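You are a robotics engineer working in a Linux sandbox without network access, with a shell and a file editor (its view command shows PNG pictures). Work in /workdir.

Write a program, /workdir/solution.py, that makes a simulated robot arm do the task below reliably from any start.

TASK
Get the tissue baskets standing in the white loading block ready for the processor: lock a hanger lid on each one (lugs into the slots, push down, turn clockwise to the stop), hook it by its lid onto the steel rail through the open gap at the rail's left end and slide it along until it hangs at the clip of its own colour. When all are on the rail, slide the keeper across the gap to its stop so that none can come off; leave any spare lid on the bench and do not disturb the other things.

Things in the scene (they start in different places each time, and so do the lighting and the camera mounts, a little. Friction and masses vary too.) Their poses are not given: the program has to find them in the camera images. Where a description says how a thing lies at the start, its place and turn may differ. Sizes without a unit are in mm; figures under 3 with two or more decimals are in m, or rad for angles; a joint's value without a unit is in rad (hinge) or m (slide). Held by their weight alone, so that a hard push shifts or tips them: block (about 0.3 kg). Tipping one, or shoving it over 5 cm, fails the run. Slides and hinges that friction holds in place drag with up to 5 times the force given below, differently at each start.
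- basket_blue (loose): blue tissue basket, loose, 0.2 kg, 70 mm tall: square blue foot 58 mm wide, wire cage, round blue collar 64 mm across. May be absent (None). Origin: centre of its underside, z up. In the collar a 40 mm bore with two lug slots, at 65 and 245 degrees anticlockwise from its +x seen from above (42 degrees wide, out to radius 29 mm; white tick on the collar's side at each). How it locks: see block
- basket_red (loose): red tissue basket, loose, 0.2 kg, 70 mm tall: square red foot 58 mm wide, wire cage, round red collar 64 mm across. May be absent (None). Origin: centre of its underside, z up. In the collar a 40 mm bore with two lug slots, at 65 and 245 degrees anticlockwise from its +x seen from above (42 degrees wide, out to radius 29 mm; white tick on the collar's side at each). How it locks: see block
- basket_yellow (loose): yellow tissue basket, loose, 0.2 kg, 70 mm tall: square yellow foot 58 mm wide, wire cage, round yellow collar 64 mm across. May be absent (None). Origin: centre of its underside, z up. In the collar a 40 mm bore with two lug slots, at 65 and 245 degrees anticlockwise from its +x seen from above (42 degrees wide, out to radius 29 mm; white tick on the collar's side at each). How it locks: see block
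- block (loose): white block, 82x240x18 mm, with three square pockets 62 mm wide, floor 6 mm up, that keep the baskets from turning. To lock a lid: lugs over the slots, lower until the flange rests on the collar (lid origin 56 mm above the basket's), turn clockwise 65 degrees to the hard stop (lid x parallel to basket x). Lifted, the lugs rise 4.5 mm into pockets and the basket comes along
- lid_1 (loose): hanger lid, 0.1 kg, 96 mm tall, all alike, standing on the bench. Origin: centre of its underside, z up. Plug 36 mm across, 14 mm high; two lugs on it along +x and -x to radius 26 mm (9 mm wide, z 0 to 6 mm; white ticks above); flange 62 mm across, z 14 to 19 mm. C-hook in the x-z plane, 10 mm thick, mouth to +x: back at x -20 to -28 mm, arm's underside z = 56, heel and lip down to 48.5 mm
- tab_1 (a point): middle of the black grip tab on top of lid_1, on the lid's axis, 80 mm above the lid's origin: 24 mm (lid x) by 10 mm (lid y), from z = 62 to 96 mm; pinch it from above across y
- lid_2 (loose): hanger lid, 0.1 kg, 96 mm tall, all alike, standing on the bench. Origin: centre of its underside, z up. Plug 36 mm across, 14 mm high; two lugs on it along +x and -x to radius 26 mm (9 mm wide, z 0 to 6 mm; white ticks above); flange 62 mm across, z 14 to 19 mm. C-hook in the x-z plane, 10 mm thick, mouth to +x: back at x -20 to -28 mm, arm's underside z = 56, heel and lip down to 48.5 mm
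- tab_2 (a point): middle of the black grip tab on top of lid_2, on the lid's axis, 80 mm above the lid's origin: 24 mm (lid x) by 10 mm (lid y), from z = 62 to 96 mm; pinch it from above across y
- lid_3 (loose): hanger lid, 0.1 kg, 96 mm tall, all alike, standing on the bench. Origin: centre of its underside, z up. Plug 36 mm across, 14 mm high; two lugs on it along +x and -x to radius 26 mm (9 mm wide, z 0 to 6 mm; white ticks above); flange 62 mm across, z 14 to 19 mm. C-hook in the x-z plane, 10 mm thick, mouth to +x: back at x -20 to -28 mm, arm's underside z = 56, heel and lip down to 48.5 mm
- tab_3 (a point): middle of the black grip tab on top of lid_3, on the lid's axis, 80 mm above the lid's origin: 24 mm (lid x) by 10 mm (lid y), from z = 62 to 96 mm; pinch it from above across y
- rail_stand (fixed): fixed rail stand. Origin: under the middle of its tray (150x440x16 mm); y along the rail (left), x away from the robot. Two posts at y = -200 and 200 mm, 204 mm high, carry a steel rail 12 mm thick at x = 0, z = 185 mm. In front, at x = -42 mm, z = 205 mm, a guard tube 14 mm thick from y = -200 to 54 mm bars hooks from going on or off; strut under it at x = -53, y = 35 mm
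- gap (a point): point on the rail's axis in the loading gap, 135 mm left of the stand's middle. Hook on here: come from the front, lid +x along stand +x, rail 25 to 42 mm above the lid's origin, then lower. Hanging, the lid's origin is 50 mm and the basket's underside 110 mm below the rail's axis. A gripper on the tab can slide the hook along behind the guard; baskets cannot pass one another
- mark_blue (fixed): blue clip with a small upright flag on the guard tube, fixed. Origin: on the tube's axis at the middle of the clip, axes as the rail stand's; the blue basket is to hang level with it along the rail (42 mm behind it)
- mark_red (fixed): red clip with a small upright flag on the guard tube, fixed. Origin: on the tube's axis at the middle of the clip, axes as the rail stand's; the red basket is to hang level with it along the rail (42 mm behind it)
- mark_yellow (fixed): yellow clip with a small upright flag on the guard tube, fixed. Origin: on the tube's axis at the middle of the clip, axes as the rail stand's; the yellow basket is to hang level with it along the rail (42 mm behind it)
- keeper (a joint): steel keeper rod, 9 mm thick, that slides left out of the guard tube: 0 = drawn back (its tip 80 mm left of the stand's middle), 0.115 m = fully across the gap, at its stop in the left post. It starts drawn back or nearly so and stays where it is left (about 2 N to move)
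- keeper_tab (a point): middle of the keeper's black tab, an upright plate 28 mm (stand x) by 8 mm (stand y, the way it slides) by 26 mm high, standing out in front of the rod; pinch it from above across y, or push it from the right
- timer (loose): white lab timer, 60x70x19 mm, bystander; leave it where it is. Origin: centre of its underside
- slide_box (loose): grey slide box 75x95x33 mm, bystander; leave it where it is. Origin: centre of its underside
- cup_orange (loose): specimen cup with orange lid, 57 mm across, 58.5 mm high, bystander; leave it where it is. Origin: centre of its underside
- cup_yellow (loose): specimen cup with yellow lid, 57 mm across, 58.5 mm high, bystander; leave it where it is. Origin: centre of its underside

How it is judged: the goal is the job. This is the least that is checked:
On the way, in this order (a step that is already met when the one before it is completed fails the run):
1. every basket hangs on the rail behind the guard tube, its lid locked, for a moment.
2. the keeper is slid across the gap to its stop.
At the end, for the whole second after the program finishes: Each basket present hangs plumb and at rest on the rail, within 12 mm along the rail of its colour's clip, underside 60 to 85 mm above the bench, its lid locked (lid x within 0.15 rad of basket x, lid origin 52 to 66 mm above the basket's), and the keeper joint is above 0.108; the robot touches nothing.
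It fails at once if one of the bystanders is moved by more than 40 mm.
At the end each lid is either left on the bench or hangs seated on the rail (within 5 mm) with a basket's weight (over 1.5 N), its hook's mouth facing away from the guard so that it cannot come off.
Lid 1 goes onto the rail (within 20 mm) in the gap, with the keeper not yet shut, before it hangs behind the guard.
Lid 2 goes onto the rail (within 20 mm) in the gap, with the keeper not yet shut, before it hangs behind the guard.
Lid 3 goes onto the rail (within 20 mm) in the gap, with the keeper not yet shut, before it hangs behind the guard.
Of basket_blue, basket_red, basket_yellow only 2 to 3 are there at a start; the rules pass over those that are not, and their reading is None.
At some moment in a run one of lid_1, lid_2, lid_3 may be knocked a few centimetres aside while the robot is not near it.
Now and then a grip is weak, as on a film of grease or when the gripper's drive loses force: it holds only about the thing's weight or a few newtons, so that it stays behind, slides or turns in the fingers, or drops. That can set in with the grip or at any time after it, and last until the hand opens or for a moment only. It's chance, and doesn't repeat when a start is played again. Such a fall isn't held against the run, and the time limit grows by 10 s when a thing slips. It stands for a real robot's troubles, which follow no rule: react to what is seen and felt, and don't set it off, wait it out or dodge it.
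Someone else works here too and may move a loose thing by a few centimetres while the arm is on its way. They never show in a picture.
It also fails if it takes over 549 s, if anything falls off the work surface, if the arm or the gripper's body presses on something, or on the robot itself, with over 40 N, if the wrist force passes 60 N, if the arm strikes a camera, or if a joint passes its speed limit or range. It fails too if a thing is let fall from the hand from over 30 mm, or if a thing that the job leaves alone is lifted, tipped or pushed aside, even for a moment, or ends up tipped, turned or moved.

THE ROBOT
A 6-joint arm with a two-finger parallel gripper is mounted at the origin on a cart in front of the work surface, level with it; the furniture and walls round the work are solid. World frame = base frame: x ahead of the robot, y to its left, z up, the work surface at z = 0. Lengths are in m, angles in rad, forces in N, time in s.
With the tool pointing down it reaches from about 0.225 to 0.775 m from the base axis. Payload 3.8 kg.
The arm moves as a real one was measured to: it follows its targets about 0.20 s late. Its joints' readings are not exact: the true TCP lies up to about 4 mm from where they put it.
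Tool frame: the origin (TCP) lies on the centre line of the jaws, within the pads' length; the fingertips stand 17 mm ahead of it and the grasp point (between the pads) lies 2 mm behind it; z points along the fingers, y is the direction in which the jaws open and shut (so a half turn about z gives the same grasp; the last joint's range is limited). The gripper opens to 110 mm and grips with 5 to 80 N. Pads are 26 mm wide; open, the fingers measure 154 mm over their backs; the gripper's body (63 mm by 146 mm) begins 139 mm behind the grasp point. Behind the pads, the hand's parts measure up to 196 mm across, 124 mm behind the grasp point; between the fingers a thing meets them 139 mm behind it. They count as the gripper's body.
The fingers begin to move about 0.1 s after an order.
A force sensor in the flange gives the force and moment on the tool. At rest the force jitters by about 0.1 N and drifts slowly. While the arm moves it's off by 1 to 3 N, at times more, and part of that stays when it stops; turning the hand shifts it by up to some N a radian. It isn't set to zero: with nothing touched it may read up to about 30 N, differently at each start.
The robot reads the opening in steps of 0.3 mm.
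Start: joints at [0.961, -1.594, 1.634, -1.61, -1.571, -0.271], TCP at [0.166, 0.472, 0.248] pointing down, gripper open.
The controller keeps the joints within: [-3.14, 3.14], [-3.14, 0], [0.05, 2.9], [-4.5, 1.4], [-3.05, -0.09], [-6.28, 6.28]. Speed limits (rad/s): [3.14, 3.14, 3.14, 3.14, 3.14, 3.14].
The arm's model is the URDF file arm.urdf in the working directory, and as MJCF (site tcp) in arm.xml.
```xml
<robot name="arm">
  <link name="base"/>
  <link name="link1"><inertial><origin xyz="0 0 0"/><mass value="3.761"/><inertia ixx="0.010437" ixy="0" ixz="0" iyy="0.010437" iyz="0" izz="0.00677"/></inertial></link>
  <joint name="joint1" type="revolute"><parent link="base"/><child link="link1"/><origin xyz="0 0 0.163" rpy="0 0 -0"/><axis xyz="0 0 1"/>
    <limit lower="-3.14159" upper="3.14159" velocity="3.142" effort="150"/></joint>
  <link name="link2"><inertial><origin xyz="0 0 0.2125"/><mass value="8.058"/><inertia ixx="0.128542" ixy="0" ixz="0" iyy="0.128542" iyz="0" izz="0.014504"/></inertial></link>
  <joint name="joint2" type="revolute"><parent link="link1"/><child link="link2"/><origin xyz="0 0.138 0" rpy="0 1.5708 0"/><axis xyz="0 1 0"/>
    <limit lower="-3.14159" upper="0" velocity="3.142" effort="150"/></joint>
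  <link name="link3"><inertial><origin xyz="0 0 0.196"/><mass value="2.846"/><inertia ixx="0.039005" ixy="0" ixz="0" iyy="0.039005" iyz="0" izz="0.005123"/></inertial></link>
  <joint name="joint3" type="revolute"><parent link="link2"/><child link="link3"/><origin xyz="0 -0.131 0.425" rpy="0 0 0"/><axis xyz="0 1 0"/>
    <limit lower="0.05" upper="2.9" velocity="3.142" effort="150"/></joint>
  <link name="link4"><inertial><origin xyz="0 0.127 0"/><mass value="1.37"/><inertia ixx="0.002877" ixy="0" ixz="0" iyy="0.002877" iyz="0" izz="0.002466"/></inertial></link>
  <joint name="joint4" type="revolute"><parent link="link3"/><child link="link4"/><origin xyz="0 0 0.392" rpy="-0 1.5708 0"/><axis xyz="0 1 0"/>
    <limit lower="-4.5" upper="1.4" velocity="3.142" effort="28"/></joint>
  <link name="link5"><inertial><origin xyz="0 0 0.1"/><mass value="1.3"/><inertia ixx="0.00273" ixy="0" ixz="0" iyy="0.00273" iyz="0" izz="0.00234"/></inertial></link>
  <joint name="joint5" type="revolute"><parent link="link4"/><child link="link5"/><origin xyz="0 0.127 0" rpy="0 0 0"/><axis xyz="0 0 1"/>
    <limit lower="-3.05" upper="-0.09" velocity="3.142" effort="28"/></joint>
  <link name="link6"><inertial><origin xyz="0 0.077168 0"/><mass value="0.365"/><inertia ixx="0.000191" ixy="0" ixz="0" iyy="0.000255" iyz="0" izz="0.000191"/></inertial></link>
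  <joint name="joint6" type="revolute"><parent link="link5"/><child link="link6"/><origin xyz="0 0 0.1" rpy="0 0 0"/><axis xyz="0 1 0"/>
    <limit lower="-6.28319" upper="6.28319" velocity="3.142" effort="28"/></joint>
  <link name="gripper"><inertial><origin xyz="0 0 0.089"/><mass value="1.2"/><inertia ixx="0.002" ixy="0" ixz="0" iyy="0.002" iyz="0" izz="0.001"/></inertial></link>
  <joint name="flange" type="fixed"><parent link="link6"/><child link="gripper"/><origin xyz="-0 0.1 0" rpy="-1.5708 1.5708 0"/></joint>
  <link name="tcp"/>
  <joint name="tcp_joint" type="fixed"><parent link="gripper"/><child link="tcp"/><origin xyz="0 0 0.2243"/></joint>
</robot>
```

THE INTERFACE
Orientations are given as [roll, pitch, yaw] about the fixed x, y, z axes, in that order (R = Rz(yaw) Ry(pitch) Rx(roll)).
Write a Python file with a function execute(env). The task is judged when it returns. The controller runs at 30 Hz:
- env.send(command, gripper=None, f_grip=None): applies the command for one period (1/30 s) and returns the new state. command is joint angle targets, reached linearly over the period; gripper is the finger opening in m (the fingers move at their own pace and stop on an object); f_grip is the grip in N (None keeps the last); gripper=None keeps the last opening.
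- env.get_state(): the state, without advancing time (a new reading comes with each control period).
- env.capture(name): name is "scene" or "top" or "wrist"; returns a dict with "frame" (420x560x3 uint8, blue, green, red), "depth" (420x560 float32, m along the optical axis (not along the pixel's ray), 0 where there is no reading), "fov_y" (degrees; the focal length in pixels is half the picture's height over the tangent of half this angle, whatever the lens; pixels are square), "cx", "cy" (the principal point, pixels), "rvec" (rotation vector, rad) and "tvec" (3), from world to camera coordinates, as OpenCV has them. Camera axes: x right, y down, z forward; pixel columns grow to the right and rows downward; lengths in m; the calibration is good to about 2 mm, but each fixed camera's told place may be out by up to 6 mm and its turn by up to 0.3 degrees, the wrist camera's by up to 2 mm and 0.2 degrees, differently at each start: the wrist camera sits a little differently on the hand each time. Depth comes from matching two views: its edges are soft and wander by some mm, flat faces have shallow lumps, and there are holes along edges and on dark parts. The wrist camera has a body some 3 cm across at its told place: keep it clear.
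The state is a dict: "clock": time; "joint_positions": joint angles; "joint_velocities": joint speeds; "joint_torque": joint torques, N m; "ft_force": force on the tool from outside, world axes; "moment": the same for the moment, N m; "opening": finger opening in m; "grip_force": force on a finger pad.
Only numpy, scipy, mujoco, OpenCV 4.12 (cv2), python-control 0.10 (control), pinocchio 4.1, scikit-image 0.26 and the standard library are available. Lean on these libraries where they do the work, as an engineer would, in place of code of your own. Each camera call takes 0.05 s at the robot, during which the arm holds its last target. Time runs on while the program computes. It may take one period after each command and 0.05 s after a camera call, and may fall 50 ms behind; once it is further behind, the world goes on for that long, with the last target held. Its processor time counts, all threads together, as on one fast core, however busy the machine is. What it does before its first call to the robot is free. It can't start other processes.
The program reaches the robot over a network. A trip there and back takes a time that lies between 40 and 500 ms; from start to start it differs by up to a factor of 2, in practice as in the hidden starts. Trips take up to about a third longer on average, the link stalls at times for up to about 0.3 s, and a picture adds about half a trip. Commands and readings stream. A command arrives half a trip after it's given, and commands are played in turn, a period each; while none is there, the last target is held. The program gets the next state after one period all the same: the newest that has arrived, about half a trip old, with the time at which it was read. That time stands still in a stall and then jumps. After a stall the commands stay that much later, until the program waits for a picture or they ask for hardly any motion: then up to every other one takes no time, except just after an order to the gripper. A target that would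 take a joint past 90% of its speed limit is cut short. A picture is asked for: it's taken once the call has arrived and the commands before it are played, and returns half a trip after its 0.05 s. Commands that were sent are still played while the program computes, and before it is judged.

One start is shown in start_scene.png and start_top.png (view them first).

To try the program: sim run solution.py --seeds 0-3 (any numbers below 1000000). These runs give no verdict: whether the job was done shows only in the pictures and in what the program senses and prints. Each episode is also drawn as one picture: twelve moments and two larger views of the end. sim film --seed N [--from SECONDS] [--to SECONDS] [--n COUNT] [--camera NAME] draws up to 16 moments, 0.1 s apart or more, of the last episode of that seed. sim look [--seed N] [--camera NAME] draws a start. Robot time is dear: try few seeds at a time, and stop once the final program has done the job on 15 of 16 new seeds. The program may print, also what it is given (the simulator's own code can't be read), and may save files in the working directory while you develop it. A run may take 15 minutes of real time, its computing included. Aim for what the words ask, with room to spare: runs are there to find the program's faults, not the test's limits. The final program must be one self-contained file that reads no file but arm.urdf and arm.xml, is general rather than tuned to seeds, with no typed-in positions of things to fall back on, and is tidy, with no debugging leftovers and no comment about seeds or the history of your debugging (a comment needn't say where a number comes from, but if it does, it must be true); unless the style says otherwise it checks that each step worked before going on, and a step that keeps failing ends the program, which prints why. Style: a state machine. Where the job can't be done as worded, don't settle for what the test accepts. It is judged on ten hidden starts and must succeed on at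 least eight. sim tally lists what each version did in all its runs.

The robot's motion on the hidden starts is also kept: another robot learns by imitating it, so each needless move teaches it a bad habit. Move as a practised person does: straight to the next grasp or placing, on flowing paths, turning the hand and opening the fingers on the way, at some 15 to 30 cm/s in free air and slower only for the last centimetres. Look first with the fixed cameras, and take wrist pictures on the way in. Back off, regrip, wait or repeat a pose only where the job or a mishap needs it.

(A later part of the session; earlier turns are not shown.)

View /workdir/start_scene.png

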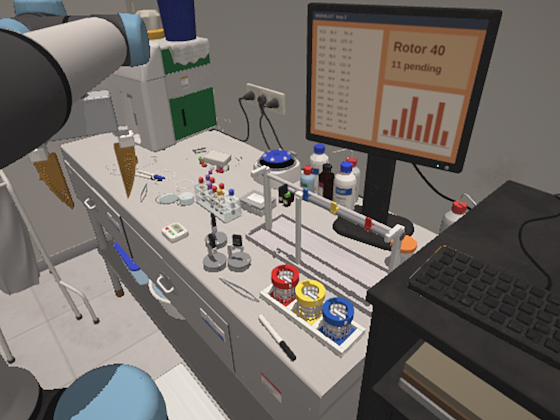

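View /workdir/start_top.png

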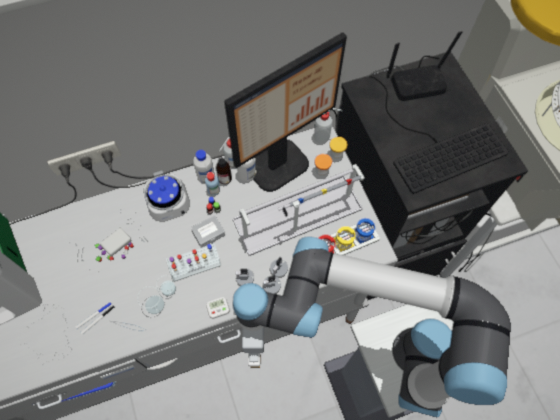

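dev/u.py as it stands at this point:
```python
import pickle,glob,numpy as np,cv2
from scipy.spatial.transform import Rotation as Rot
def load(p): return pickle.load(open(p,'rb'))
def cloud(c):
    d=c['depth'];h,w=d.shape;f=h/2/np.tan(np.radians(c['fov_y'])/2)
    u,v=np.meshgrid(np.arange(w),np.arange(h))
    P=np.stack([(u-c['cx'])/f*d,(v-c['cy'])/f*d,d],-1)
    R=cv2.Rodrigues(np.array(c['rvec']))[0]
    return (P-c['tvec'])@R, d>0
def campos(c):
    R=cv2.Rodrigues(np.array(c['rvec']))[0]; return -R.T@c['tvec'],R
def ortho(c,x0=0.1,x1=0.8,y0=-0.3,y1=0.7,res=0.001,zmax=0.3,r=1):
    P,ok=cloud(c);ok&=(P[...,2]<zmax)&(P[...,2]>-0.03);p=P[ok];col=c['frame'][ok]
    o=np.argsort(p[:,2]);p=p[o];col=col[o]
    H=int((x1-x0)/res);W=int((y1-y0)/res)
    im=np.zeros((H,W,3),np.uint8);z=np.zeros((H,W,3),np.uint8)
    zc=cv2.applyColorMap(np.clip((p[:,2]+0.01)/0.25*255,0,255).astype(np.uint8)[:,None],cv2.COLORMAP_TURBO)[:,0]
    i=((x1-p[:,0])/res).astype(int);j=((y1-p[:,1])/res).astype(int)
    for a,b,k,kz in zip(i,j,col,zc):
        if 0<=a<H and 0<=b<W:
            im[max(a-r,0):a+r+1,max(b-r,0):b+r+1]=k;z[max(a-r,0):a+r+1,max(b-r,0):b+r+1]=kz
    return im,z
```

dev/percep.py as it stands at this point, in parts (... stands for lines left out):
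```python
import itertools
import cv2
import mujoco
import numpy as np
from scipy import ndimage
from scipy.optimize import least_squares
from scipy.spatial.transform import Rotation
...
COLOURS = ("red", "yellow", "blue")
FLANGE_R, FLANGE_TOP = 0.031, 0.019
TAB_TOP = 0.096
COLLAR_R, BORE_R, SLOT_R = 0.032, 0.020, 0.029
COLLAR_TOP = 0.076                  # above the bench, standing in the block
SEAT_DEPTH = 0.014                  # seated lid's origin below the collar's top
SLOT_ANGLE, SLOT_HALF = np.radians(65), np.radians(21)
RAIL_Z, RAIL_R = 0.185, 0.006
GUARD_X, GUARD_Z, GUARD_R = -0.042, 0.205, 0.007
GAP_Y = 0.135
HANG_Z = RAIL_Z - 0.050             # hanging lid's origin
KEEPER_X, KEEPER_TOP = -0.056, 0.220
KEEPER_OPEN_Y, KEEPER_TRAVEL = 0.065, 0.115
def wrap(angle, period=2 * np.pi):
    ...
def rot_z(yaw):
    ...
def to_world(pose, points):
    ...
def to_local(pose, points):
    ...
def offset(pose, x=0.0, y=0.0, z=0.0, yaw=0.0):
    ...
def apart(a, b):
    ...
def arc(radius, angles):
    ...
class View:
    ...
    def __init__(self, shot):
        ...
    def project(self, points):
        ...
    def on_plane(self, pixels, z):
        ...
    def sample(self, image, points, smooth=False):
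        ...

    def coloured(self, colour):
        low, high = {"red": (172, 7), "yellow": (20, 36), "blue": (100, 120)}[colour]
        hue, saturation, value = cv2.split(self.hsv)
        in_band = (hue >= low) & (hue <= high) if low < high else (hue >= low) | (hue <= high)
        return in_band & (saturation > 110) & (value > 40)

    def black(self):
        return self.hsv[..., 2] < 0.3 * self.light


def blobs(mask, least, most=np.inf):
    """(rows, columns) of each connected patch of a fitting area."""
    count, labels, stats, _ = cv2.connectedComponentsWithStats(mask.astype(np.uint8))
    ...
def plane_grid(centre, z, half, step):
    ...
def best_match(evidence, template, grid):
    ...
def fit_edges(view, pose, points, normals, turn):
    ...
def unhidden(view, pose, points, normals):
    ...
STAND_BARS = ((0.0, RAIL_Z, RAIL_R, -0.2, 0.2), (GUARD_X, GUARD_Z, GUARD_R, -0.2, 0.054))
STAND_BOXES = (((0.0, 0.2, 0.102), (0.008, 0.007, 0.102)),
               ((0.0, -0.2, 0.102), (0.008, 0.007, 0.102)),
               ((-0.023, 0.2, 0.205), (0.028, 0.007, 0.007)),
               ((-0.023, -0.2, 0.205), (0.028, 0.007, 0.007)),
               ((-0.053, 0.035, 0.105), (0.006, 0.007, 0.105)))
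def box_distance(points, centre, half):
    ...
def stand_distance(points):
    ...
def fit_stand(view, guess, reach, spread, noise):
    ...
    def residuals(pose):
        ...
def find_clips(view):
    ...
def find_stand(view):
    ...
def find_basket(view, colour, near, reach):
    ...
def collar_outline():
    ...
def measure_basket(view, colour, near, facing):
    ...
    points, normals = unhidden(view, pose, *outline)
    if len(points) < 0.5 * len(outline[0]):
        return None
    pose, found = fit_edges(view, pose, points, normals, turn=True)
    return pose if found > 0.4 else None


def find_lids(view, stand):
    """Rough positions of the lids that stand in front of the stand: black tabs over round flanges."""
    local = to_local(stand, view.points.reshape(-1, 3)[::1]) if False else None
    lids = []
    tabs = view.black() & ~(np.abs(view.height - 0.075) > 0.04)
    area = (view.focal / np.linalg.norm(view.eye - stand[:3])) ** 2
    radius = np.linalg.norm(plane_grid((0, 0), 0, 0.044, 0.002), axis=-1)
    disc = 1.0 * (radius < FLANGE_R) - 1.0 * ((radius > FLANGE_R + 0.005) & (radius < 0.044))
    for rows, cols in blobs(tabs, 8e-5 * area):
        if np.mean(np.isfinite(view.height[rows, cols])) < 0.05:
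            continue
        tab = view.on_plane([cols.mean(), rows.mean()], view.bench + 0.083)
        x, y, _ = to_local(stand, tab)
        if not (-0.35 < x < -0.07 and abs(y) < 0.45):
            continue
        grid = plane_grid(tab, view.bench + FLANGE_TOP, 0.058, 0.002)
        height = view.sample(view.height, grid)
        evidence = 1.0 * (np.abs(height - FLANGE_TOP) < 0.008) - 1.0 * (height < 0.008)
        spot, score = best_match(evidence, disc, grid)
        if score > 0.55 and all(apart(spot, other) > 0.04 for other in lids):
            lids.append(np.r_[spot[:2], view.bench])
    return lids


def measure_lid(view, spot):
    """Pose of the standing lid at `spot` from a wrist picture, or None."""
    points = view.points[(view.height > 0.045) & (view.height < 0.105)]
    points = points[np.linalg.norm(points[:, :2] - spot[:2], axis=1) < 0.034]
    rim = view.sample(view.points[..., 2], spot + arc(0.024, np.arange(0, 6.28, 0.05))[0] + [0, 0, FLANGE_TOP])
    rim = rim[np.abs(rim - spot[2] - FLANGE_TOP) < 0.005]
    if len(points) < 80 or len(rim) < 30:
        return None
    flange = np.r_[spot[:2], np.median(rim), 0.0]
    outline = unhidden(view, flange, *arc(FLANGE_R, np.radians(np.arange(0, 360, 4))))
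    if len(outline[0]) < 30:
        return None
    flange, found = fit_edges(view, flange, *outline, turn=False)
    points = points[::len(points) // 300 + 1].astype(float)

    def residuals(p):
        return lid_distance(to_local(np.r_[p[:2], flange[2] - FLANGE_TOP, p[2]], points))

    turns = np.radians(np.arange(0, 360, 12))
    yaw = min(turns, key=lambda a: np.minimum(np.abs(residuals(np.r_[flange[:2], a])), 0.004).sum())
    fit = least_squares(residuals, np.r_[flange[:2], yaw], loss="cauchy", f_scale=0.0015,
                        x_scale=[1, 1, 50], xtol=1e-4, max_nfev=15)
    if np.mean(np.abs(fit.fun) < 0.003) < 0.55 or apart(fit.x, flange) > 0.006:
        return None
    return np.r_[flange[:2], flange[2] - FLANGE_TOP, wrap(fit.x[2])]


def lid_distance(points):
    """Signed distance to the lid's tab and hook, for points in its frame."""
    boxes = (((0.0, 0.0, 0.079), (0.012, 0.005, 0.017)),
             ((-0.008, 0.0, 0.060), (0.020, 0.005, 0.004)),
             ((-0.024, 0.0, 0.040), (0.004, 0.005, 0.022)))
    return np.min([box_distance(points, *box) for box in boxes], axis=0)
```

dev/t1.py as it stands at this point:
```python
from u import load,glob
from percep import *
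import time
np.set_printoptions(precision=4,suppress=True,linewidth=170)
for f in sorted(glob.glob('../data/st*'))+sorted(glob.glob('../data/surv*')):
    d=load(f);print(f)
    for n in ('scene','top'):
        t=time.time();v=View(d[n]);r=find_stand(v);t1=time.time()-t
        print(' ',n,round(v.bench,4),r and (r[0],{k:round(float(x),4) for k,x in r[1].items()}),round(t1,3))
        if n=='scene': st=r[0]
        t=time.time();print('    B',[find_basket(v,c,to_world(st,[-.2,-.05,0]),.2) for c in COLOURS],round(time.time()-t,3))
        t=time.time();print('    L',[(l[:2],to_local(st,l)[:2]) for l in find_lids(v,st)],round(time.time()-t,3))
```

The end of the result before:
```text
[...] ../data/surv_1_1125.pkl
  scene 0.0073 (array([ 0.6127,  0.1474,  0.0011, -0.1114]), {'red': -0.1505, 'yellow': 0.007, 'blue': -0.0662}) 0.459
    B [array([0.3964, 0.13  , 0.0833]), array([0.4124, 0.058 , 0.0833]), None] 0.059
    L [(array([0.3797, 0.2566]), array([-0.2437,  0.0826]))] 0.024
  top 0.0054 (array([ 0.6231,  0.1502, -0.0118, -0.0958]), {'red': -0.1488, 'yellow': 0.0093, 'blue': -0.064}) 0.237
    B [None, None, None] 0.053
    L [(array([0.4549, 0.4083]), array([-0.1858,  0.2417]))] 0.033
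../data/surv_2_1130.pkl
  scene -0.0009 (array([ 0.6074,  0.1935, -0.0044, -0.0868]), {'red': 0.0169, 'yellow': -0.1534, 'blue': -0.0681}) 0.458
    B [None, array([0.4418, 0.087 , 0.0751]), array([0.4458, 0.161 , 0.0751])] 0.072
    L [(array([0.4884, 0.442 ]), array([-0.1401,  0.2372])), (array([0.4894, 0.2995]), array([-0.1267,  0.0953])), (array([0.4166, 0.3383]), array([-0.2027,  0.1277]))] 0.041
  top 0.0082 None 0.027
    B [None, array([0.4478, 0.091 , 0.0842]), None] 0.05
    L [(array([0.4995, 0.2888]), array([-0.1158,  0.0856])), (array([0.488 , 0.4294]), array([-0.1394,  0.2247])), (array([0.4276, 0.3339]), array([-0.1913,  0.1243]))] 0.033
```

```bash
cd /workdir/dev; cat > t2.py <<'E'
from u import load,glob
from percep import *
rows=[]
for f in sorted(glob.glob('../data/st*'))[2:6]:
    v=View(load(f)['scene']);print(v.light)
    hm=cv2.applyColorMap(np.clip(np.nan_to_num(v.height+0.01)/0.12*255,0,255).astype(np.uint8),cv2.COLORMAP_TURBO)*np.isfinite(v.depth)[...,None]
    rel=cv2.applyColorMap(np.clip(v.hsv[...,2]/v.light*2*255,0,255).astype(np.uint8),cv2.COLORMAP_TURBO)
    rows.append(np.vstack([cv2.resize(a[195:290,175:285],None,fx=4.5,fy=4.5,interpolation=0) for a in (v.frame,hm,rel)]))
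cv2.imwrite('../pics/w.png',np.hstack(rows))
E
python t2.py
```

View /workdir/pics/w.png

```text
207.0
215.0
237.0
227.0
```

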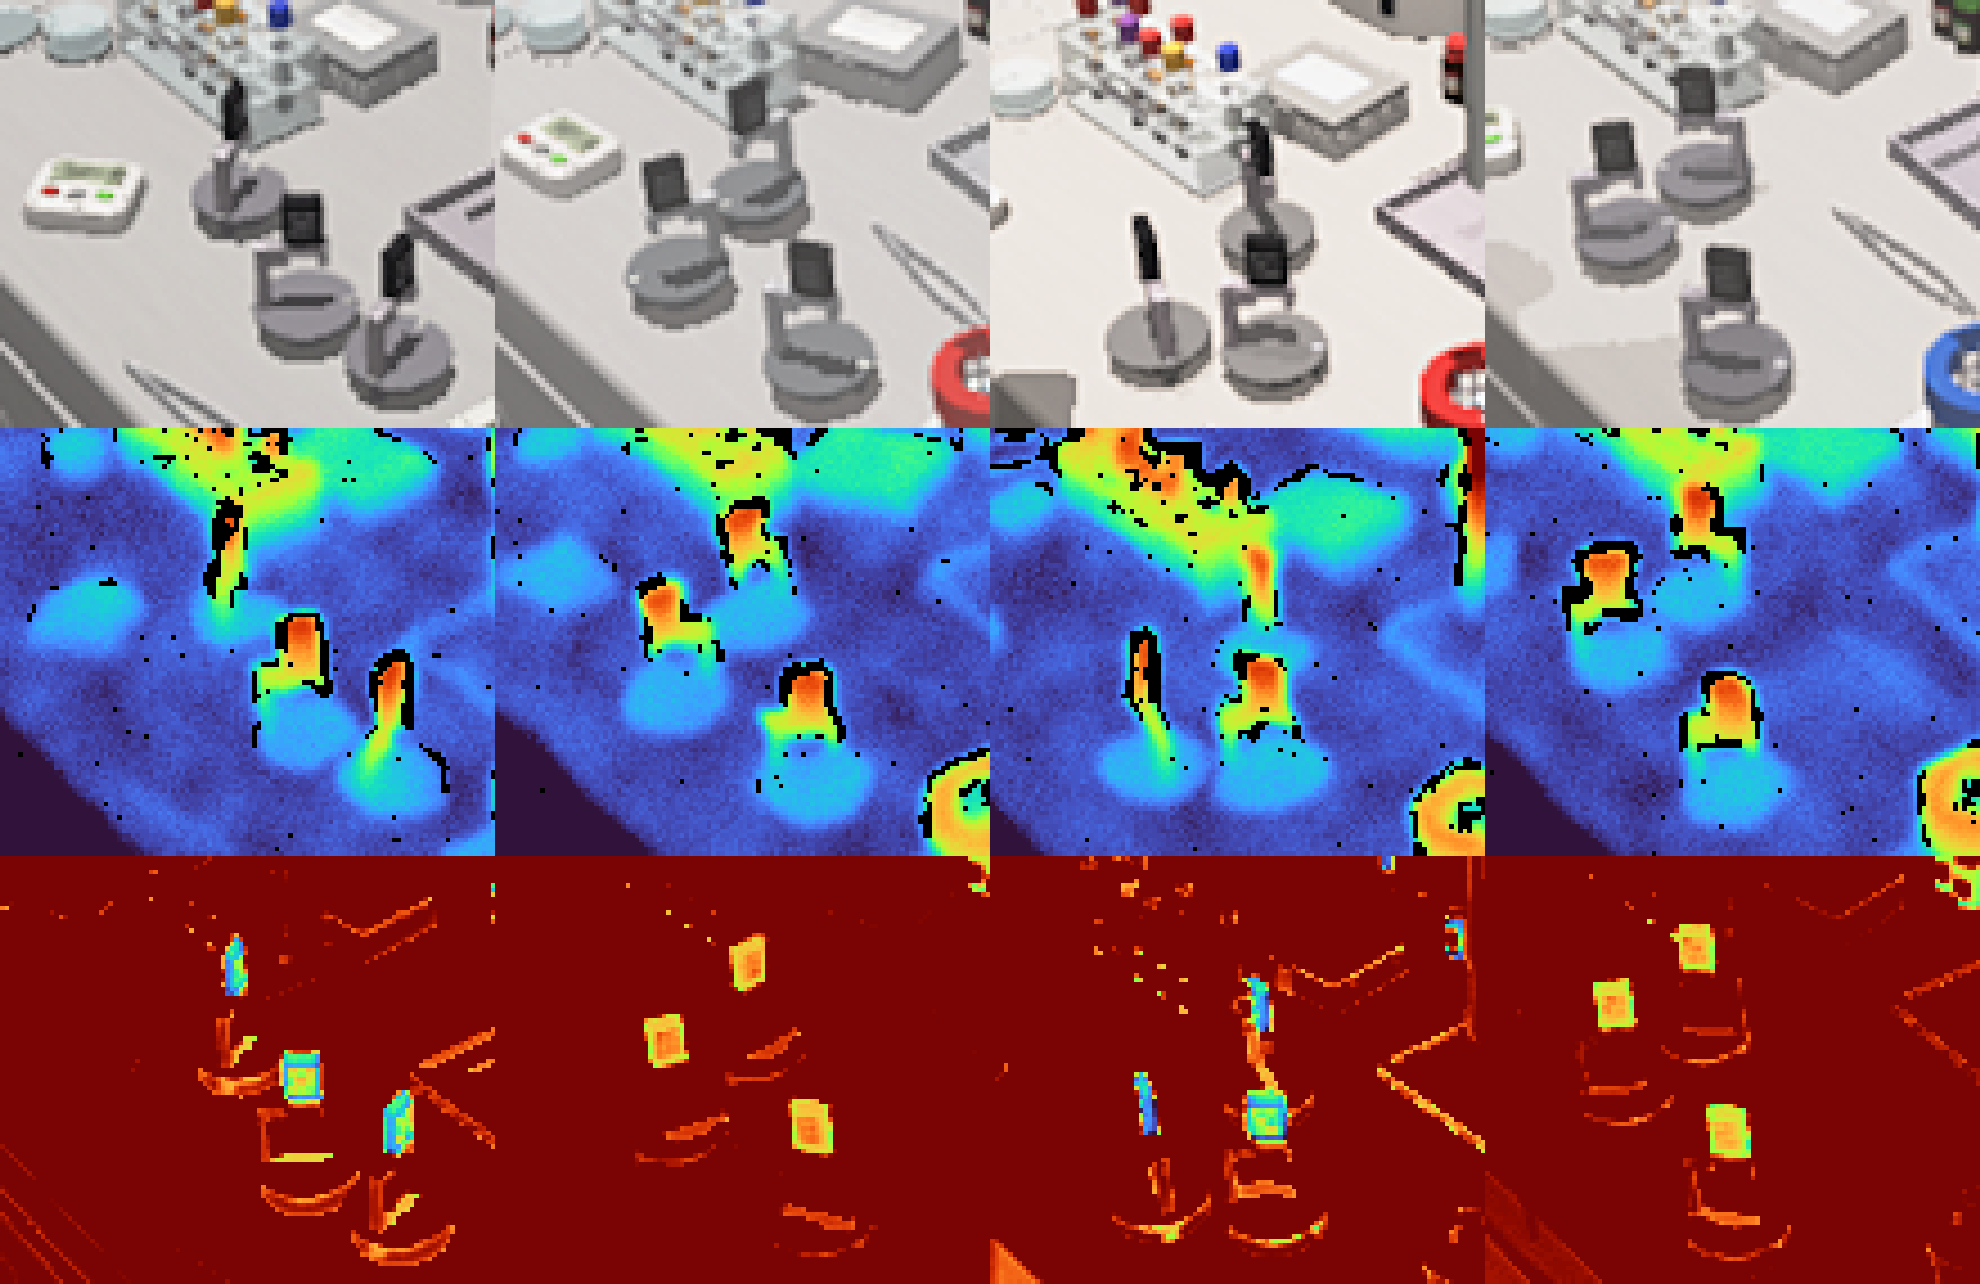

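```bash
cd /workdir/dev; python - <<'E'
s=open('percep.py').read()
a=s.index('def find_lids');b=s.index('def lid_distance')
s=s[:a]+'''def find_lids(view, stand):
    """Rough poses of the lids standing in front of the stand: dark tabs over round flanges."""
    lids = []
    tabs = view.dark() & (view.height > 0.066) & (view.height < 0.108)
    area = (view.focal / np.linalg.norm(view.eye - stand[:3])) ** 2
    radius = np.linalg.norm(plane_grid((0, 0), 0, 0.044, 0.002), axis=-1)
    disc = 1.0 * (radius < FLANGE_R) - 0.7 * ((radius > FLANGE_R + 0.005) & (radius < 0.044))
    for rows, cols in blobs(tabs, 2e-5 * area):
        tab = np.median(view.points[rows, cols], axis=0)
        x, y, _ = to_local(stand, tab)
        if not (-0.35 < x < -0.07 and abs(y) < 0.45):
            continue
        grid = plane_grid(tab, view.bench + FLANGE_TOP, 0.058, 0.002)
        height = view.sample(view.height, grid)
        evidence = 1.0 * (np.abs(height - FLANGE_TOP) < 0.008) - 1.0 * (height < 0.008)
        spot, score = best_match(evidence + 0.3 * (height > 0.03), disc, grid)
        if score > 0.5 and all(apart(spot, other) > 0.04 for other in lids):
            lid = np.r_[spot[:2], view.bench, 0.0]
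            lid[3] = hook_bearing(view, lid)
            lids.append(lid)
    return lids


def hook_points(view, lid):
    """Up to 300 depth points of the lid's hook and tab."""
    points = view.points[(view.height > 0.04) & (view.height < 0.105)]
    points = points[np.linalg.norm(points[:, :2] - lid[:2], axis=1) < 0.034]
    return points[::len(points) // 300 + 1].astype(float)


def hook_bearing(view, lid):
    """The lid's yaw, to some ten degrees."""
    points = hook_points(view, lid) - lid[:3]
    turns = np.radians(np.arange(-180, 180, 8))
    distances = lid_distance(np.array([points @ rot_z(yaw) for yaw in turns]))
    return turns[np.minimum(np.abs(distances), 0.012).sum(1).argmin()]


def measure_lid(view, lid):
    """Exact pose of a roughly known standing lid from a wrist picture, or None."""
    points = hook_points(view, lid)
    rim = to_world(lid, arc(0.024, np.arange(0, 6.28, 0.05))[0] + [0, 0, FLANGE_TOP])
    rim = view.sample(view.points[..., 2], rim)
    rim = rim[np.abs(rim - lid[2] - FLANGE_TOP) < 0.005]
    if len(points) < 80 or len(rim) < 30:
        return None
    flange = np.r_[lid[:2], np.median(rim), lid[3]]
    outline = unhidden(view, flange, *arc(FLANGE_R, np.radians(np.arange(0, 360, 4))))
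    if len(outline[0]) < 30:
        return None
    flange, found = fit_edges(view, flange, *outline, turn=False)
    base = flange[2] - FLANGE_TOP
    fit = least_squares(lambda p: lid_distance(to_local(np.r_[p[:2], base, p[2]], points)),
                        flange[[0, 1, 3]], loss="cauchy", f_scale=0.0015,
                        x_scale=[1, 1, 50], xtol=1e-4, max_nfev=15)
    DBG.update(found=found,sup=np.mean(np.abs(fit.fun) < 0.003),d=fit.x[:2]-flange[:2])
    if found < 0.4 or np.mean(np.abs(fit.fun) < 0.003) < 0.55 or apart(fit.x, flange) > 0.005:
        return None
    return np.r_[flange[:2], base, wrap(fit.x[2])]

DBG={}
'''+s[b:]
s=s.replace('''    def black(self):
        return self.hsv[..., 2] < 0.3 * self.light''','''    def dark(self):
        return (self.hsv[..., 2] < 0.5 * self.light) & (self.hsv[..., 1] < 110)''')
open('percep.py','w').write(s)
E
cat > t3.py <<'E'
from u import load,glob
from percep import *
import time
np.set_printoptions(precision=4,suppress=True,linewidth=170)
for f in sorted(glob.glob('../data/st*')):
    v=View(load(f)['scene']);st,_=find_stand(v);print(f,find_lids(v,st))
for f in sorted(glob.glob('../data/surv*')):
    d=load(f);print(f);v=View(d['scene']);st,cl=find_stand(v);print(st,cl)
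    L=find_lids(v,st);print(L);B={c:find_basket(v,c,to_world(st,[-.2,-.05,0]),.2) for c in COLOURS}
    out={}
    for i,k in enumerate(d['caps']):
        t=time.time();w=View(k);t0=time.time()-t;t=time.time();ls=find_lids(w,st);t1=time.time()-t
        for l in ls:
            t=time.time();m=measure_lid(w,l);j=int(np.argmin([apart(l,x) for x in L]))
            out.setdefault('lid%d'%j,[]).append((i,l,m,{k:np.round(x,4) for k,x in DBG.items()},round(time.time()-t,3),round(t1,3)))
        for c in B:
            if B[c] is not None:
                t=time.time();m=measure_basket(w,c,B[c],st[3])
                if m is not None: out.setdefault(c,[]).append((i,m,round(time.time()-t,3)))
        if i>=6:
            t=time.time();out.setdefault('stand',[]).append((i,fit_stand(w,st,0.015,np.array([.01,.01,.01,.02]),0.0012),round(time.time()-t,3)))
    for k in sorted(out):
        print(k)
        for r in out[k]:print('  ',*r)
E
OMP_NUM_THREADS=1 python t3.py | sed 's/np.float64//g;s/array//g'
```

```text
../data/start_0_1000.pkl [([ 0.4889,  0.4424, -0.0009,  0.9076]), ([ 0.4894,  0.2989, -0.0009,  2.0246]), ([ 0.4157,  0.3375, -0.0009, -1.6057])]
../data/start_1_996.pkl [([ 0.4529,  0.3894, -0.0017, -2.0246]), ([ 0.3479,  0.4367, -0.0017, -3.002 ]), ([ 0.4634,  0.2947, -0.0017, -0.3491])]
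../data/start_2_997.pkl [([ 0.4477,  0.448 , -0.0036,  0.4887]), ([ 0.4181,  0.3303, -0.0036, -1.0472]), ([ 0.433 ,  0.2629, -0.0036,  0.2094])]
../data/start_3_993.pkl [([ 0.4483,  0.4044,  0.0073, -2.4435]), ([ 0.3677,  0.3761,  0.0073, -2.8623]), ([ 0.3796,  0.2597,  0.0073, -1.4661])]
../data/start_4_1030.pkl [([ 0.4848,  0.4236,  0.0016, -2.3038]), ([0.3724, 0.3806, 0.0016, 1.3265]), ([ 0.4187,  0.3252,  0.0016, -1.1868])]
../data/start_5_1027.pkl [([0.448 , 0.435 , 0.0036, 2.8623]), ([ 0.3791,  0.4185,  0.0036, -0.9076]), ([ 0.3635,  0.2817,  0.0036, -1.1868]), ([0.4043, 0.121 , 0.0036, 2.7227])]
../data/surv_0_1127.pkl
[ 0.6167  0.1852 -0.0042  0.0629] {'red': (0.021438366715663744), 'yellow': (-0.07276736284165763), 'blue': (-0.15308365865028314)}
[([ 0.4529,  0.3894, -0.0017, -2.0246]), ([ 0.3479,  0.4367, -0.0017, -3.002 ]), ([ 0.4634,  0.2947, -0.0017, -0.3491])]
blue
   1 [0.4539 0.1669 0.0788 0.1318] 0.22
   2 [0.454  0.1669 0.0787 0.1343] 0.217
   3 [0.4557 0.1665 0.0789 0.1364] 0.215
   4 [0.4559 0.1666 0.079  0.1364] 0.216
   5 [0.4571 0.1692 0.0786 0.1327] 0.199
   6 [0.4568 0.168  0.0788 0.1384] 0.211
   7 [0.457  0.1679 0.079  0.1309] 0.252
   9 [0.4557 0.1659 0.0789 0.1431] 0.326
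   10 [0.4562 0.1661 0.0788 0.138 ] 0.335
   11 [0.4562 0.1657 0.0788 0.1374] 0.339
lid0
   0 [ 0.448   0.3944  0.0037 -2.3038] [ 0.4496  0.3927  0.0037 -2.2452] {'found': (0.6769), 'sup': (0.9042), 'd': ([-0.0011, -0.0005])} 0.032 0.03
   1 [ 0.4511  0.3895  0.0039 -2.3038] [ 0.4505  0.3889  0.0038 -2.2183] {'found': (0.6), 'sup': (0.8971), 'd': ([ 0.0004, -0.0014])} 0.034 0.048
   2 [ 0.4514  0.3889  0.004  -2.3038] [ 0.4506  0.3891  0.0038 -2.2643] {'found': (0.6098), 'sup': (0.9015), 'd': ([ 0.0013, -0.0004])} 0.033 0.059
   3 [ 0.4539  0.3883  0.003  -2.3038] [ 0.4525  0.3881  0.0036 -2.2794] {'found': (0.9545), 'sup': (0.8355), 'd': ([0.0009, 0.0001])} 0.028 0.048
   4 [ 0.4543  0.3879  0.003  -2.1642] [ 0.4528  0.3882  0.0035 -2.2485] {'found': (0.9231), 'sup': (0.8075), 'd': ([ 0.0011, -0.0002])} 0.036 0.047
   5 [ 0.4545  0.3905  0.0033 -2.3038] [ 0.4546  0.3909  0.0034 -2.2583] {'found': (0.8889), 'sup': (0.8584), 'd': ([0.    , 0.0006])} 0.025 0.03
   9 [ 0.4543  0.3861  0.0028 -2.1642] [ 0.4527  0.3864  0.0032 -2.1891] {'found': (0.5658), 'sup': (0.8596), 'd': ([0.0008, 0.0016])} 0.04 0.074
   10 [ 0.4534  0.388   0.003  -2.1642] [ 0.4535  0.3874  0.0033 -2.2697] {'found': (0.9506), 'sup': (0.8634), 'd': ([-0.0003,  0.0014])} 0.042 0.071
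   11 [ 0.4548  0.3879  0.0028 -2.1642] [ 0.4535  0.3858  0.0032 -2.1917] {'found': (0.8235), 'sup': (0.8425), 'd': ([0.0008, 0.0025])} 0.057 0.088
lid1
   0 [0.3445 0.4383 0.0037 2.8623] [0.345  0.4373 0.0037 2.8858] {'found': (0.5897), 'sup': (0.8294), 'd': ([-0.    , -0.0004])} 0.025 0.03
   1 [0.3483 0.435  0.0039 2.8623] [0.3465 0.434  0.0033 2.8873] {'found': (0.9444), 'sup': (0.9188), 'd': ([-0.0012,  0.0001])} 0.024 0.048
   2 [0.3476 0.4334 0.004  2.7227] [0.3467 0.434  0.0034 2.7652] {'found': (0.9545), 'sup': (0.9029), 'd': ([-0.0013,  0.0004])} 0.027 0.059
   3 [0.349  0.4341 0.003  2.8623] [0.3485 0.4331 0.0029 2.874 ] {'found': (0.9189), 'sup': (0.9129), 'd': ([-0.0014,  0.0008])} 0.025 0.048
   4 [0.3489 0.4344 0.003  2.8623] [0.3487 0.4332 0.003  2.8983] {'found': (0.971), 'sup': (0.9046), 'd': ([-0.0015,  0.0009])} 0.028 0.047
   9 [0.3494 0.4326 0.0028 2.8623] [0.3491 0.4334 0.0025 2.8746] {'found': (0.6452), 'sup': (0.8597), 'd': ([-0.0019, -0.0004])} 0.053 0.074
   10 [0.349 0.432 0.003 3.002] [0.3494 0.4324 0.0026 2.8768] {'found': (0.9481), 'sup': (0.8643), 'd': ([-0.0011,  0.0012])} 0.041 0.071
   11 [0.3504 0.4307 0.0028 3.002 ] [0.3499 0.4308 0.0031 2.803 ] {'found': (0.6481), 'sup': (0.8663), 'd': ([-0.0011,  0.0046])} 0.056 0.088
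lid2
   1 [0.4602 0.2932 0.0039 0.0698] [ 0.4607  0.2933  0.0033 -0.0544] {'found': (0.5224), 'sup': (0.874), 'd': ([ 0.0022, -0.0026])} 0.037 0.048
   2 [ 0.4622  0.2917  0.004  -0.0698] [ 0.461   0.2931  0.0033 -0.0297] {'found': (0.527), 'sup': (0.8932), 'd': ([ 0.0025, -0.0011])} 0.042 0.059
   3 [0.4634 0.292  0.003  0.0698] [0.4626 0.2927 0.0035 0.0481] {'found': (0.6364), 'sup': (0.8408), 'd': ([0.0009, 0.    ])} 0.025 0.048
   4 [ 0.4649  0.2918  0.003  -0.0698] [0.4638 0.2918 0.0035 0.0339] {'found': (0.6364), 'sup': (0.8634), 'd': ([0.0002, 0.0007])} 0.035 0.047
   5 [ 0.4648  0.2951  0.0033 -0.0698] [ 0.464   0.2956  0.0035 -0.0256] {'found': (0.8434), 'sup': (0.9087), 'd': ([0.0008, 0.001 ])} 0.026 0.03
   9 [ 0.4645  0.2901  0.0028 -0.2094] [ 0.463   0.291   0.0028 -0.0696] {'found': (0.8846), 'sup': (0.8914), 'd': ([0.0026, 0.0004])} 0.047 0.074
   10 [ 0.4632  0.2913  0.003  -0.0698] [ 0.4635  0.2916  0.0032 -0.0965] {'found': (0.8554), 'sup': (0.8671), 'd': ([ 0.0012, -0.0005])} 0.04 0.071
   11 [ 0.4634  0.2903  0.0028 -0.0698] [ 0.4635  0.2905  0.0029 -0.0024] {'found': (0.92), 'sup': (0.9022), 'd': ([-0.0011,  0.0005])} 0.047 0.088
red
   6 [0.4769 0.0194 0.0789 0.1335] 0.21
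   7 [0.477  0.0194 0.079  0.1338] 0.23
   8 [0.4765 0.0188 0.0789 0.1387] 0.321
   9 [0.4757 0.0177 0.079  0.1216] 0.32
   10 [0.4761 0.0179 0.0787 0.1331] 0.328
   11 [0.4764 0.0175 0.0787 0.1526] 0.308
stand
   6 (([0.6136, 0.1849, 0.0037, 0.0739]), (0.9294964028776979)) 0.044
   7 (([0.6135, 0.1849, 0.0038, 0.0762]), (0.9213973799126638)) 0.093
   8 (([0.614 , 0.1831, 0.0036, 0.0701]), (0.924953095684803)) 0.065
   9 (([0.6129, 0.1814, 0.0028, 0.0735]), (0.8730703259005146)) 0.067
   10 (([0.6137, 0.18  , 0.0034, 0.075 ]), (0.8302828618968386)) 0.083
   11 (([0.6133, 0.1809, 0.0031, 0.0754]), (0.8573667711598746)) 0.086
yellow
   6 [0.4667 0.0935 0.0791 0.1329] 0.218
   7 [0.4667 0.0934 0.079  0.1358] 0.216
   8 [0.4665 0.0934 0.0788 0.136 ] 0.316
   9 [0.4658 0.0918 0.0788 0.1298] 0.317
   10 [0.4664 0.0917 0.0784 0.1411] 0.326
   11 [0.4665 0.0916 0.0789 0.1428] 0.326
../data/surv_1_1125.pkl
[ 0.6127  0.1474  0.0011 -0.1114] {'red': (-0.1505348055685949), 'yellow': (0.007018746495843335), 'blue': (-0.06617804855618845)}
[([ 0.4483,  0.4044,  0.0073, -2.4435]), ([ 0.3677,  0.3761,  0.0073, -2.8623]), ([ 0.3796,  0.2597,  0.0073, -1.4661])]
lid0
   0 [ 0.4514  0.4111  0.0017 -3.1416] [ 0.4521  0.4122  0.0015 -3.1126] {'found': (0.6234), 'sup': (0.8718), 'd': ([-0.0011, -0.0011])} 0.045 0.064
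   1 [ 0.4518  0.4093  0.0021 -3.1416] [ 0.4525  0.4097  0.0021 -3.0817] {'found': (0.5904), 'sup': (0.8684), 'd': ([ 0.001 , -0.0016])} 0.045 0.069
   2 [ 0.4537  0.4087  0.0021 -3.1416] [ 0.4526  0.4094  0.0018 -3.0605] {'found': (0.6548), 'sup': (0.8679), 'd': ([ 0.001 , -0.0014])} 0.048 0.059
   3 [ 0.4538  0.4092  0.0018 -3.002 ] [ 0.4544  0.4108  0.0024 -3.0435] {'found': (0.6885), 'sup': (0.8259), 'd': ([-0.0014,  0.    ])} 0.063 0.076
   4 [ 0.4548  0.4101  0.0018 -3.1416] [ 0.4544  0.4111  0.0023 -3.1397] {'found': (0.7193), 'sup': (0.7964), 'd': ([-0.0003, -0.0002])} 0.046 0.084
   5 [ 0.4527  0.412   0.0022 -3.1416] [ 0.4537  0.4131  0.0022 -3.1253] {'found': (0.75), 'sup': (0.8681), 'd': ([ 0.0002, -0.0004])} 0.037 0.052
   9 [ 0.4535  0.4097  0.001  -3.002 ] [ 0.4538  0.411   0.0009 -3.1094] {'found': (0.6825), 'sup': (0.8488), 'd': ([ 0.0004, -0.0004])} 0.049 0.08
   10 [ 0.4544  0.4089  0.0013 -3.002 ] [ 0.4542  0.4107  0.0014 -3.0775] {'found': (0.6462), 'sup': (0.8555), 'd': ([-0.001 , -0.0004])} 0.052 0.07
   11 [ 0.4553  0.4084  0.001  -3.002 ] [ 0.4538  0.4104  0.0009 -3.065 ] {'found': (0.75), 'sup': (0.8509), 'd': ([-0.002 , -0.0008])} 0.061 0.085
lid1
   0 [0.3716 0.3797 0.0017 2.8623] [0.3717 0.3806 0.0013 2.8388] {'found': (0.6456), 'sup': (0.8294), 'd': ([-0.   , -0.001])} 0.074 0.064
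   1 [0.3727 0.3789 0.0021 2.8623] [0.3729 0.3782 0.0018 2.8767] {'found': (0.8916), 'sup': (0.9014), 'd': ([-0.0004, -0.0008])} 0.038 0.069
   2 [0.3719 0.3776 0.0021 2.8623] [0.3728 0.3782 0.0016 2.8636] {'found': (0.8415), 'sup': (0.8902), 'd': ([-0.0007, -0.0007])} 0.048 0.059
   3 [0.3735 0.3795 0.0018 2.8623] [0.3738 0.3792 0.0019 2.877 ] {'found': (0.6386), 'sup': (0.9412), 'd': ([-0.0007,  0.0002])} 0.061 0.076
   4 [0.3744 0.3783 0.0018 2.8623] [0.3738 0.3794 0.0017 2.8671] {'found': (0.675), 'sup': (0.8846), 'd': ([-0.0005,  0.0004])} 0.048 0.084
   9 [0.3731 0.3784 0.001  3.002 ] [0.374  0.3794 0.0004 2.8589] {'found': (0.6324), 'sup': (0.8641), 'd': ([-0.0013,  0.0007])} 0.052 0.08
   10 [0.3741 0.3789 0.0013 3.002 ] [0.3743 0.3782 0.0013 2.9526] {'found': (0.6), 'sup': (0.8556), 'd': ([-0.0015,  0.001 ])} 0.044 0.07
   11 [0.3753 0.3764 0.001  3.002 ] [0.3741 0.3777 0.0004 2.927 ] {'found': (0.5949), 'sup': (0.9263), 'd': ([-0.0014,  0.0007])} 0.041 0.085
lid2
   1 [ 0.3877  0.2705  0.0021 -0.6283] None {'found': (0.1159), 'sup': (0.5267), 'd': ([-0.0039, -0.0025])} 0.055 0.069
   2 [ 0.3879  0.2701  0.0021 -0.4887] None {'found': (0.0986), 'sup': (0.5682), 'd': ([ 0.0006, -0.0007])} 0.051 0.059
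   3 [ 0.3875  0.2592  0.0018 -1.0472] [ 0.3869  0.2605  0.0015 -1.0288] {'found': (0.9259), 'sup': (0.9167), 'd': ([ 0.0007, -0.0018])} 0.061 0.076
   4 [ 0.3872  0.2601  0.0018 -1.0472] [ 0.3871  0.2605  0.0018 -1.0139] {'found': (0.9634), 'sup': (0.8978), 'd': ([-0.    , -0.0019])} 0.053 0.084
   5 [ 0.3864  0.2633  0.0022 -1.0472] [ 0.3865  0.2622  0.0016 -1.0197] {'found': (0.9625), 'sup': (0.9242), 'd': ([-0.0005, -0.    ])} 0.039 0.052
   9 [ 0.3872  0.2603  0.001  -1.0472] [ 0.3869  0.2595  0.001  -1.0169] {'found': (0.5732), 'sup': (0.8824), 'd': ([0.0001, 0.0008])} 0.052 0.08
   10 [ 0.3876  0.2588  0.0013 -1.0472] [ 0.3881  0.2589  0.001  -1.0185] {'found': (0.5789), 'sup': (0.8555), 'd': ([-0.0013, -0.0003])} 0.048 0.07
   11 [ 0.3863  0.2584  0.001  -1.0472] [ 0.3865  0.2595  0.0003 -1.0186] {'found': (0.6329), 'sup': (0.8722), 'd': ([-0.0002,  0.0002])} 0.049 0.085
red
   1 [0.4074 0.1372 0.0772 0.281 ] 0.326
   3 [0.4085 0.1384 0.0779 0.2102] 0.353
   4 [0.4086 0.1385 0.0779 0.2131] 0.35
   6 [0.4076 0.1394 0.0778 0.2227] 0.336
   7 [0.4078 0.1394 0.0778 0.2179] 0.337
   8 [0.4075 0.14   0.077  0.2017] 0.324
   9 [0.4083 0.1385 0.0772 0.2124] 0.336
   10 [0.4085 0.138  0.0772 0.2163] 0.331
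   11 [0.4081 0.1376 0.0768 0.201 ] 0.326
stand
   6 (([ 0.6162,  0.1471,  0.0034, -0.0951]), (0.9539375928677564)) 0.077
   7 (([ 0.6164,  0.1502,  0.0034, -0.0913]), (0.9467140319715808)) 0.102
   8 (([ 0.6159,  0.1493,  0.0033, -0.0908]), (0.9439252336448598)) 0.073
   9 (([ 0.6172,  0.1478,  0.0023, -0.0908]), (0.9056)) 0.068
   10 (([ 0.6183,  0.1488,  0.0029, -0.094 ]), (0.8457627118644068)) 0.124
   11 (([ 0.6177,  0.1478,  0.0025, -0.0979]), (0.8420074349442379)) 0.072
yellow
   6 [0.4228 0.0665 0.0778 0.2092] 0.33
   7 [0.4229 0.0664 0.0779 0.2029] 0.339
   8 [0.4227 0.066  0.0775 0.2177] 0.329
   9 [0.4237 0.0648 0.0771 0.2112] 0.335
   10 [0.4238 0.0642 0.0772 0.2069] 0.329
   11 [0.4235 0.0641 0.0773 0.1992] 0.331
../data/surv_2_1130.pkl
[ 0.6074  0.1935 -0.0044 -0.0868] {'red': (0.016908621820995517), 'yellow': (-0.15339502372154143), 'blue': (-0.06807803963684914)}
[([ 0.4889,  0.4424, -0.0009,  0.9076]), ([ 0.4894,  0.2989, -0.0009,  2.0246]), ([ 0.4157,  0.3375, -0.0009, -1.6057])]
blue
   1 [ 0.4546  0.1583  0.0762 -0.0562] 0.327
   2 [ 0.4545  0.1585  0.0762 -0.0514] 0.307
   3 [ 0.4552  0.1598  0.0768 -0.0527] 0.309
   4 [ 0.4549  0.1596  0.0768 -0.053 ] 0.325
   6 [ 0.4539  0.161   0.077  -0.0534] 0.314
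   7 [ 0.454   0.1612  0.0768 -0.0536] 0.325
   9 [ 0.4546  0.1602  0.0764 -0.0501] 0.319
   10 [ 0.4549  0.1599  0.076  -0.0539] 0.313
   11 [ 0.455   0.1597  0.076  -0.0509] 0.32
lid0
   1 [0.4897 0.4332 0.0016 1.1868] [0.4896 0.432  0.0017 1.0724] {'found': (0.7179), 'sup': (0.8866), 'd': ([0.0013, 0.0009])} 0.048 0.092
   2 [0.489  0.4333 0.0016 1.1868] [0.4899 0.4323 0.0018 1.0791] {'found': (0.6543), 'sup': (0.9364), 'd': ([0.0013, 0.0008])} 0.043 0.082
   3 [0.4914 0.432  0.001  1.0472] [0.4894 0.4326 0.0022 1.1046] {'found': (0.7083), 'sup': (0.7714), 'd': ([ 0.0012, -0.0005])} 0.046 0.061
   9 [0.4906 0.4339 0.0004 1.0472] [0.4912 0.4343 0.0011 1.014 ] {'found': (0.5309), 'sup': (0.8828), 'd': ([-0.0002,  0.0004])} 0.06 0.073
   10 [0.492  0.4327 0.0006 0.9076] [0.4908 0.4342 0.0013 1.0912] {'found': (0.4875), 'sup': (0.8694), 'd': ([-0.0005,  0.0009])} 0.049 0.071
   11 [0.4905 0.4334 0.0005 1.0472] [0.4909 0.434  0.0014 1.0601] {'found': (0.525), 'sup': (0.8308), 'd': ([-0.    , -0.0007])} 0.04 0.087
lid1
   1 [0.4953 0.291  0.0016 1.7453] [0.4953 0.2926 0.0011 1.7712] {'found': (0.8481), 'sup': (0.7857), 'd': ([ 0.0011, -0.0021])} 0.046 0.092
   1 [ 0.4655  0.1796  0.0016 -0.3491] None {'found': (0.3065), 'sup': (0.2953), 'd': ([-0.001 ,  0.0004])} 0.073 0.092
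   2 [0.4966 0.2918 0.0016 1.7453] [0.4953 0.2927 0.0011 1.7644] {'found': (0.7403), 'sup': (0.8452), 'd': ([ 0.0009, -0.0024])} 0.047 0.082
   2 [ 0.4675  0.1781  0.0016 -0.3491] None {'found': (0.35), 'sup': (0.219), 'd': ([-0.0013,  0.0001])} 0.063 0.082
   4 [ 0.4679  0.1803  0.001  -0.3491] None {'found': (0.3333), 'sup': (0.2021), 'd': ([-0.0032, -0.0011])} 0.046 0.057
   5 [0.5122 0.2856 0.0013 1.7453] [0.5112 0.286  0.0013 1.8186] {'found': (0.6892), 'sup': (0.8973), 'd': ([0.0005, 0.    ])} 0.04 0.044
   9 [0.5135 0.2834 0.0004 1.7453] [0.5135 0.2852 0.0012 1.7305] {'found': (0.5714), 'sup': (0.8026), 'd': ([ 0.0011, -0.0004])} 0.05 0.073
   10 [0.5143 0.2842 0.0006 1.7453] [0.5131 0.2845 0.0009 1.6935] {'found': (0.6265), 'sup': (0.8687), 'd': ([0.0014, 0.0001])} 0.041 0.071
   11 [0.5127 0.2822 0.0005 1.7453] [0.5133 0.2842 0.0009 1.7622] {'found': (0.622), 'sup': (0.8808), 'd': ([-0.0001,  0.0002])} 0.042 0.087
lid2
   0 [ 0.4168  0.3296  0.0017 -2.0246] [ 0.4192  0.3303  0.0013 -1.8929] {'found': (0.7302), 'sup': (0.8545), 'd': ([-0.0014, -0.0031])} 0.04 0.03
   1 [ 0.419   0.3284  0.0016 -1.885 ] [ 0.42    0.3292  0.0008 -1.8297] {'found': (0.7342), 'sup': (0.8778), 'd': ([ 0.0001, -0.0017])} 0.043 0.092
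   2 [ 0.4213  0.3296  0.0016 -1.885 ] [ 0.4201  0.3292  0.0006 -1.8414] {'found': (0.7143), 'sup': (0.8629), 'd': ([-0.0002, -0.0022])} 0.038 0.082
   3 [ 0.4204  0.3293  0.001  -1.885 ] [ 0.4204  0.3299  0.0009 -1.8306] {'found': (0.7073), 'sup': (0.9296), 'd': ([ 0.0003, -0.0009])} 0.038 0.061
   4 [ 0.4204  0.3295  0.001  -1.885 ] [ 0.4205  0.33    0.0011 -1.8366] {'found': (0.7195), 'sup': (0.9457), 'd': ([ 0.0004, -0.0005])} 0.047 0.057
   5 [ 0.4198  0.3328  0.0013 -1.7453] [ 0.419   0.3318  0.0012 -1.8234] {'found': (0.6914), 'sup': (0.898), 'd': ([-0.0006,  0.0004])} 0.042 0.044
   9 [ 0.4215  0.3289  0.0004 -1.7453] [ 0.4211  0.3311  0.0009 -1.8032] {'found': (0.6585), 'sup': (0.8323), 'd': ([-0.0009, -0.0003])} 0.043 0.073
   10 [ 0.4207  0.3304  0.0006 -1.885 ] [ 0.4208  0.3304  0.0006 -1.8413] {'found': (0.7143), 'sup': (0.8883), 'd': ([-0.0004, -0.001 ])} 0.037 0.071
   11 [ 0.4207  0.33    0.0005 -1.885 ] [ 0.4205  0.3305  0.0008 -1.8472] {'found': (0.6618), 'sup': (0.8368), 'd': ([-0.0001, -0.0003])} 0.037 0.087
stand
   6 (([ 0.6104,  0.185 ,  0.002 , -0.0849]), (0.9545454545454546)) 0.096
   7 (([ 0.6104,  0.1852,  0.0019, -0.0845]), (0.9396984924623115)) 0.09
   8 (([ 0.6102,  0.1839,  0.0018, -0.0832]), (0.9315068493150684)) 0.12
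   9 (([ 0.6113,  0.1824,  0.0007, -0.0856]), (0.8683729433272395)) 0.093
   10 (([ 0.6116,  0.1838,  0.0012, -0.0835]), (0.8786885245901639)) 0.104
   11 (([ 0.6111,  0.1835,  0.001 , -0.0849]), (0.835423197492163)) 0.123
yellow
   6 [ 0.4497  0.086   0.0771 -0.0543] 0.275
   7 [ 0.4498  0.086   0.0769 -0.058 ] 0.343
   8 [ 0.4499  0.0856  0.077  -0.0562] 0.331
   9 [ 0.4506  0.085   0.076  -0.0591] 0.333
   10 [ 0.4511  0.0852  0.0758 -0.0559] 0.322
   11 [ 0.4508  0.0845  0.076  -0.0489] 0.313
```

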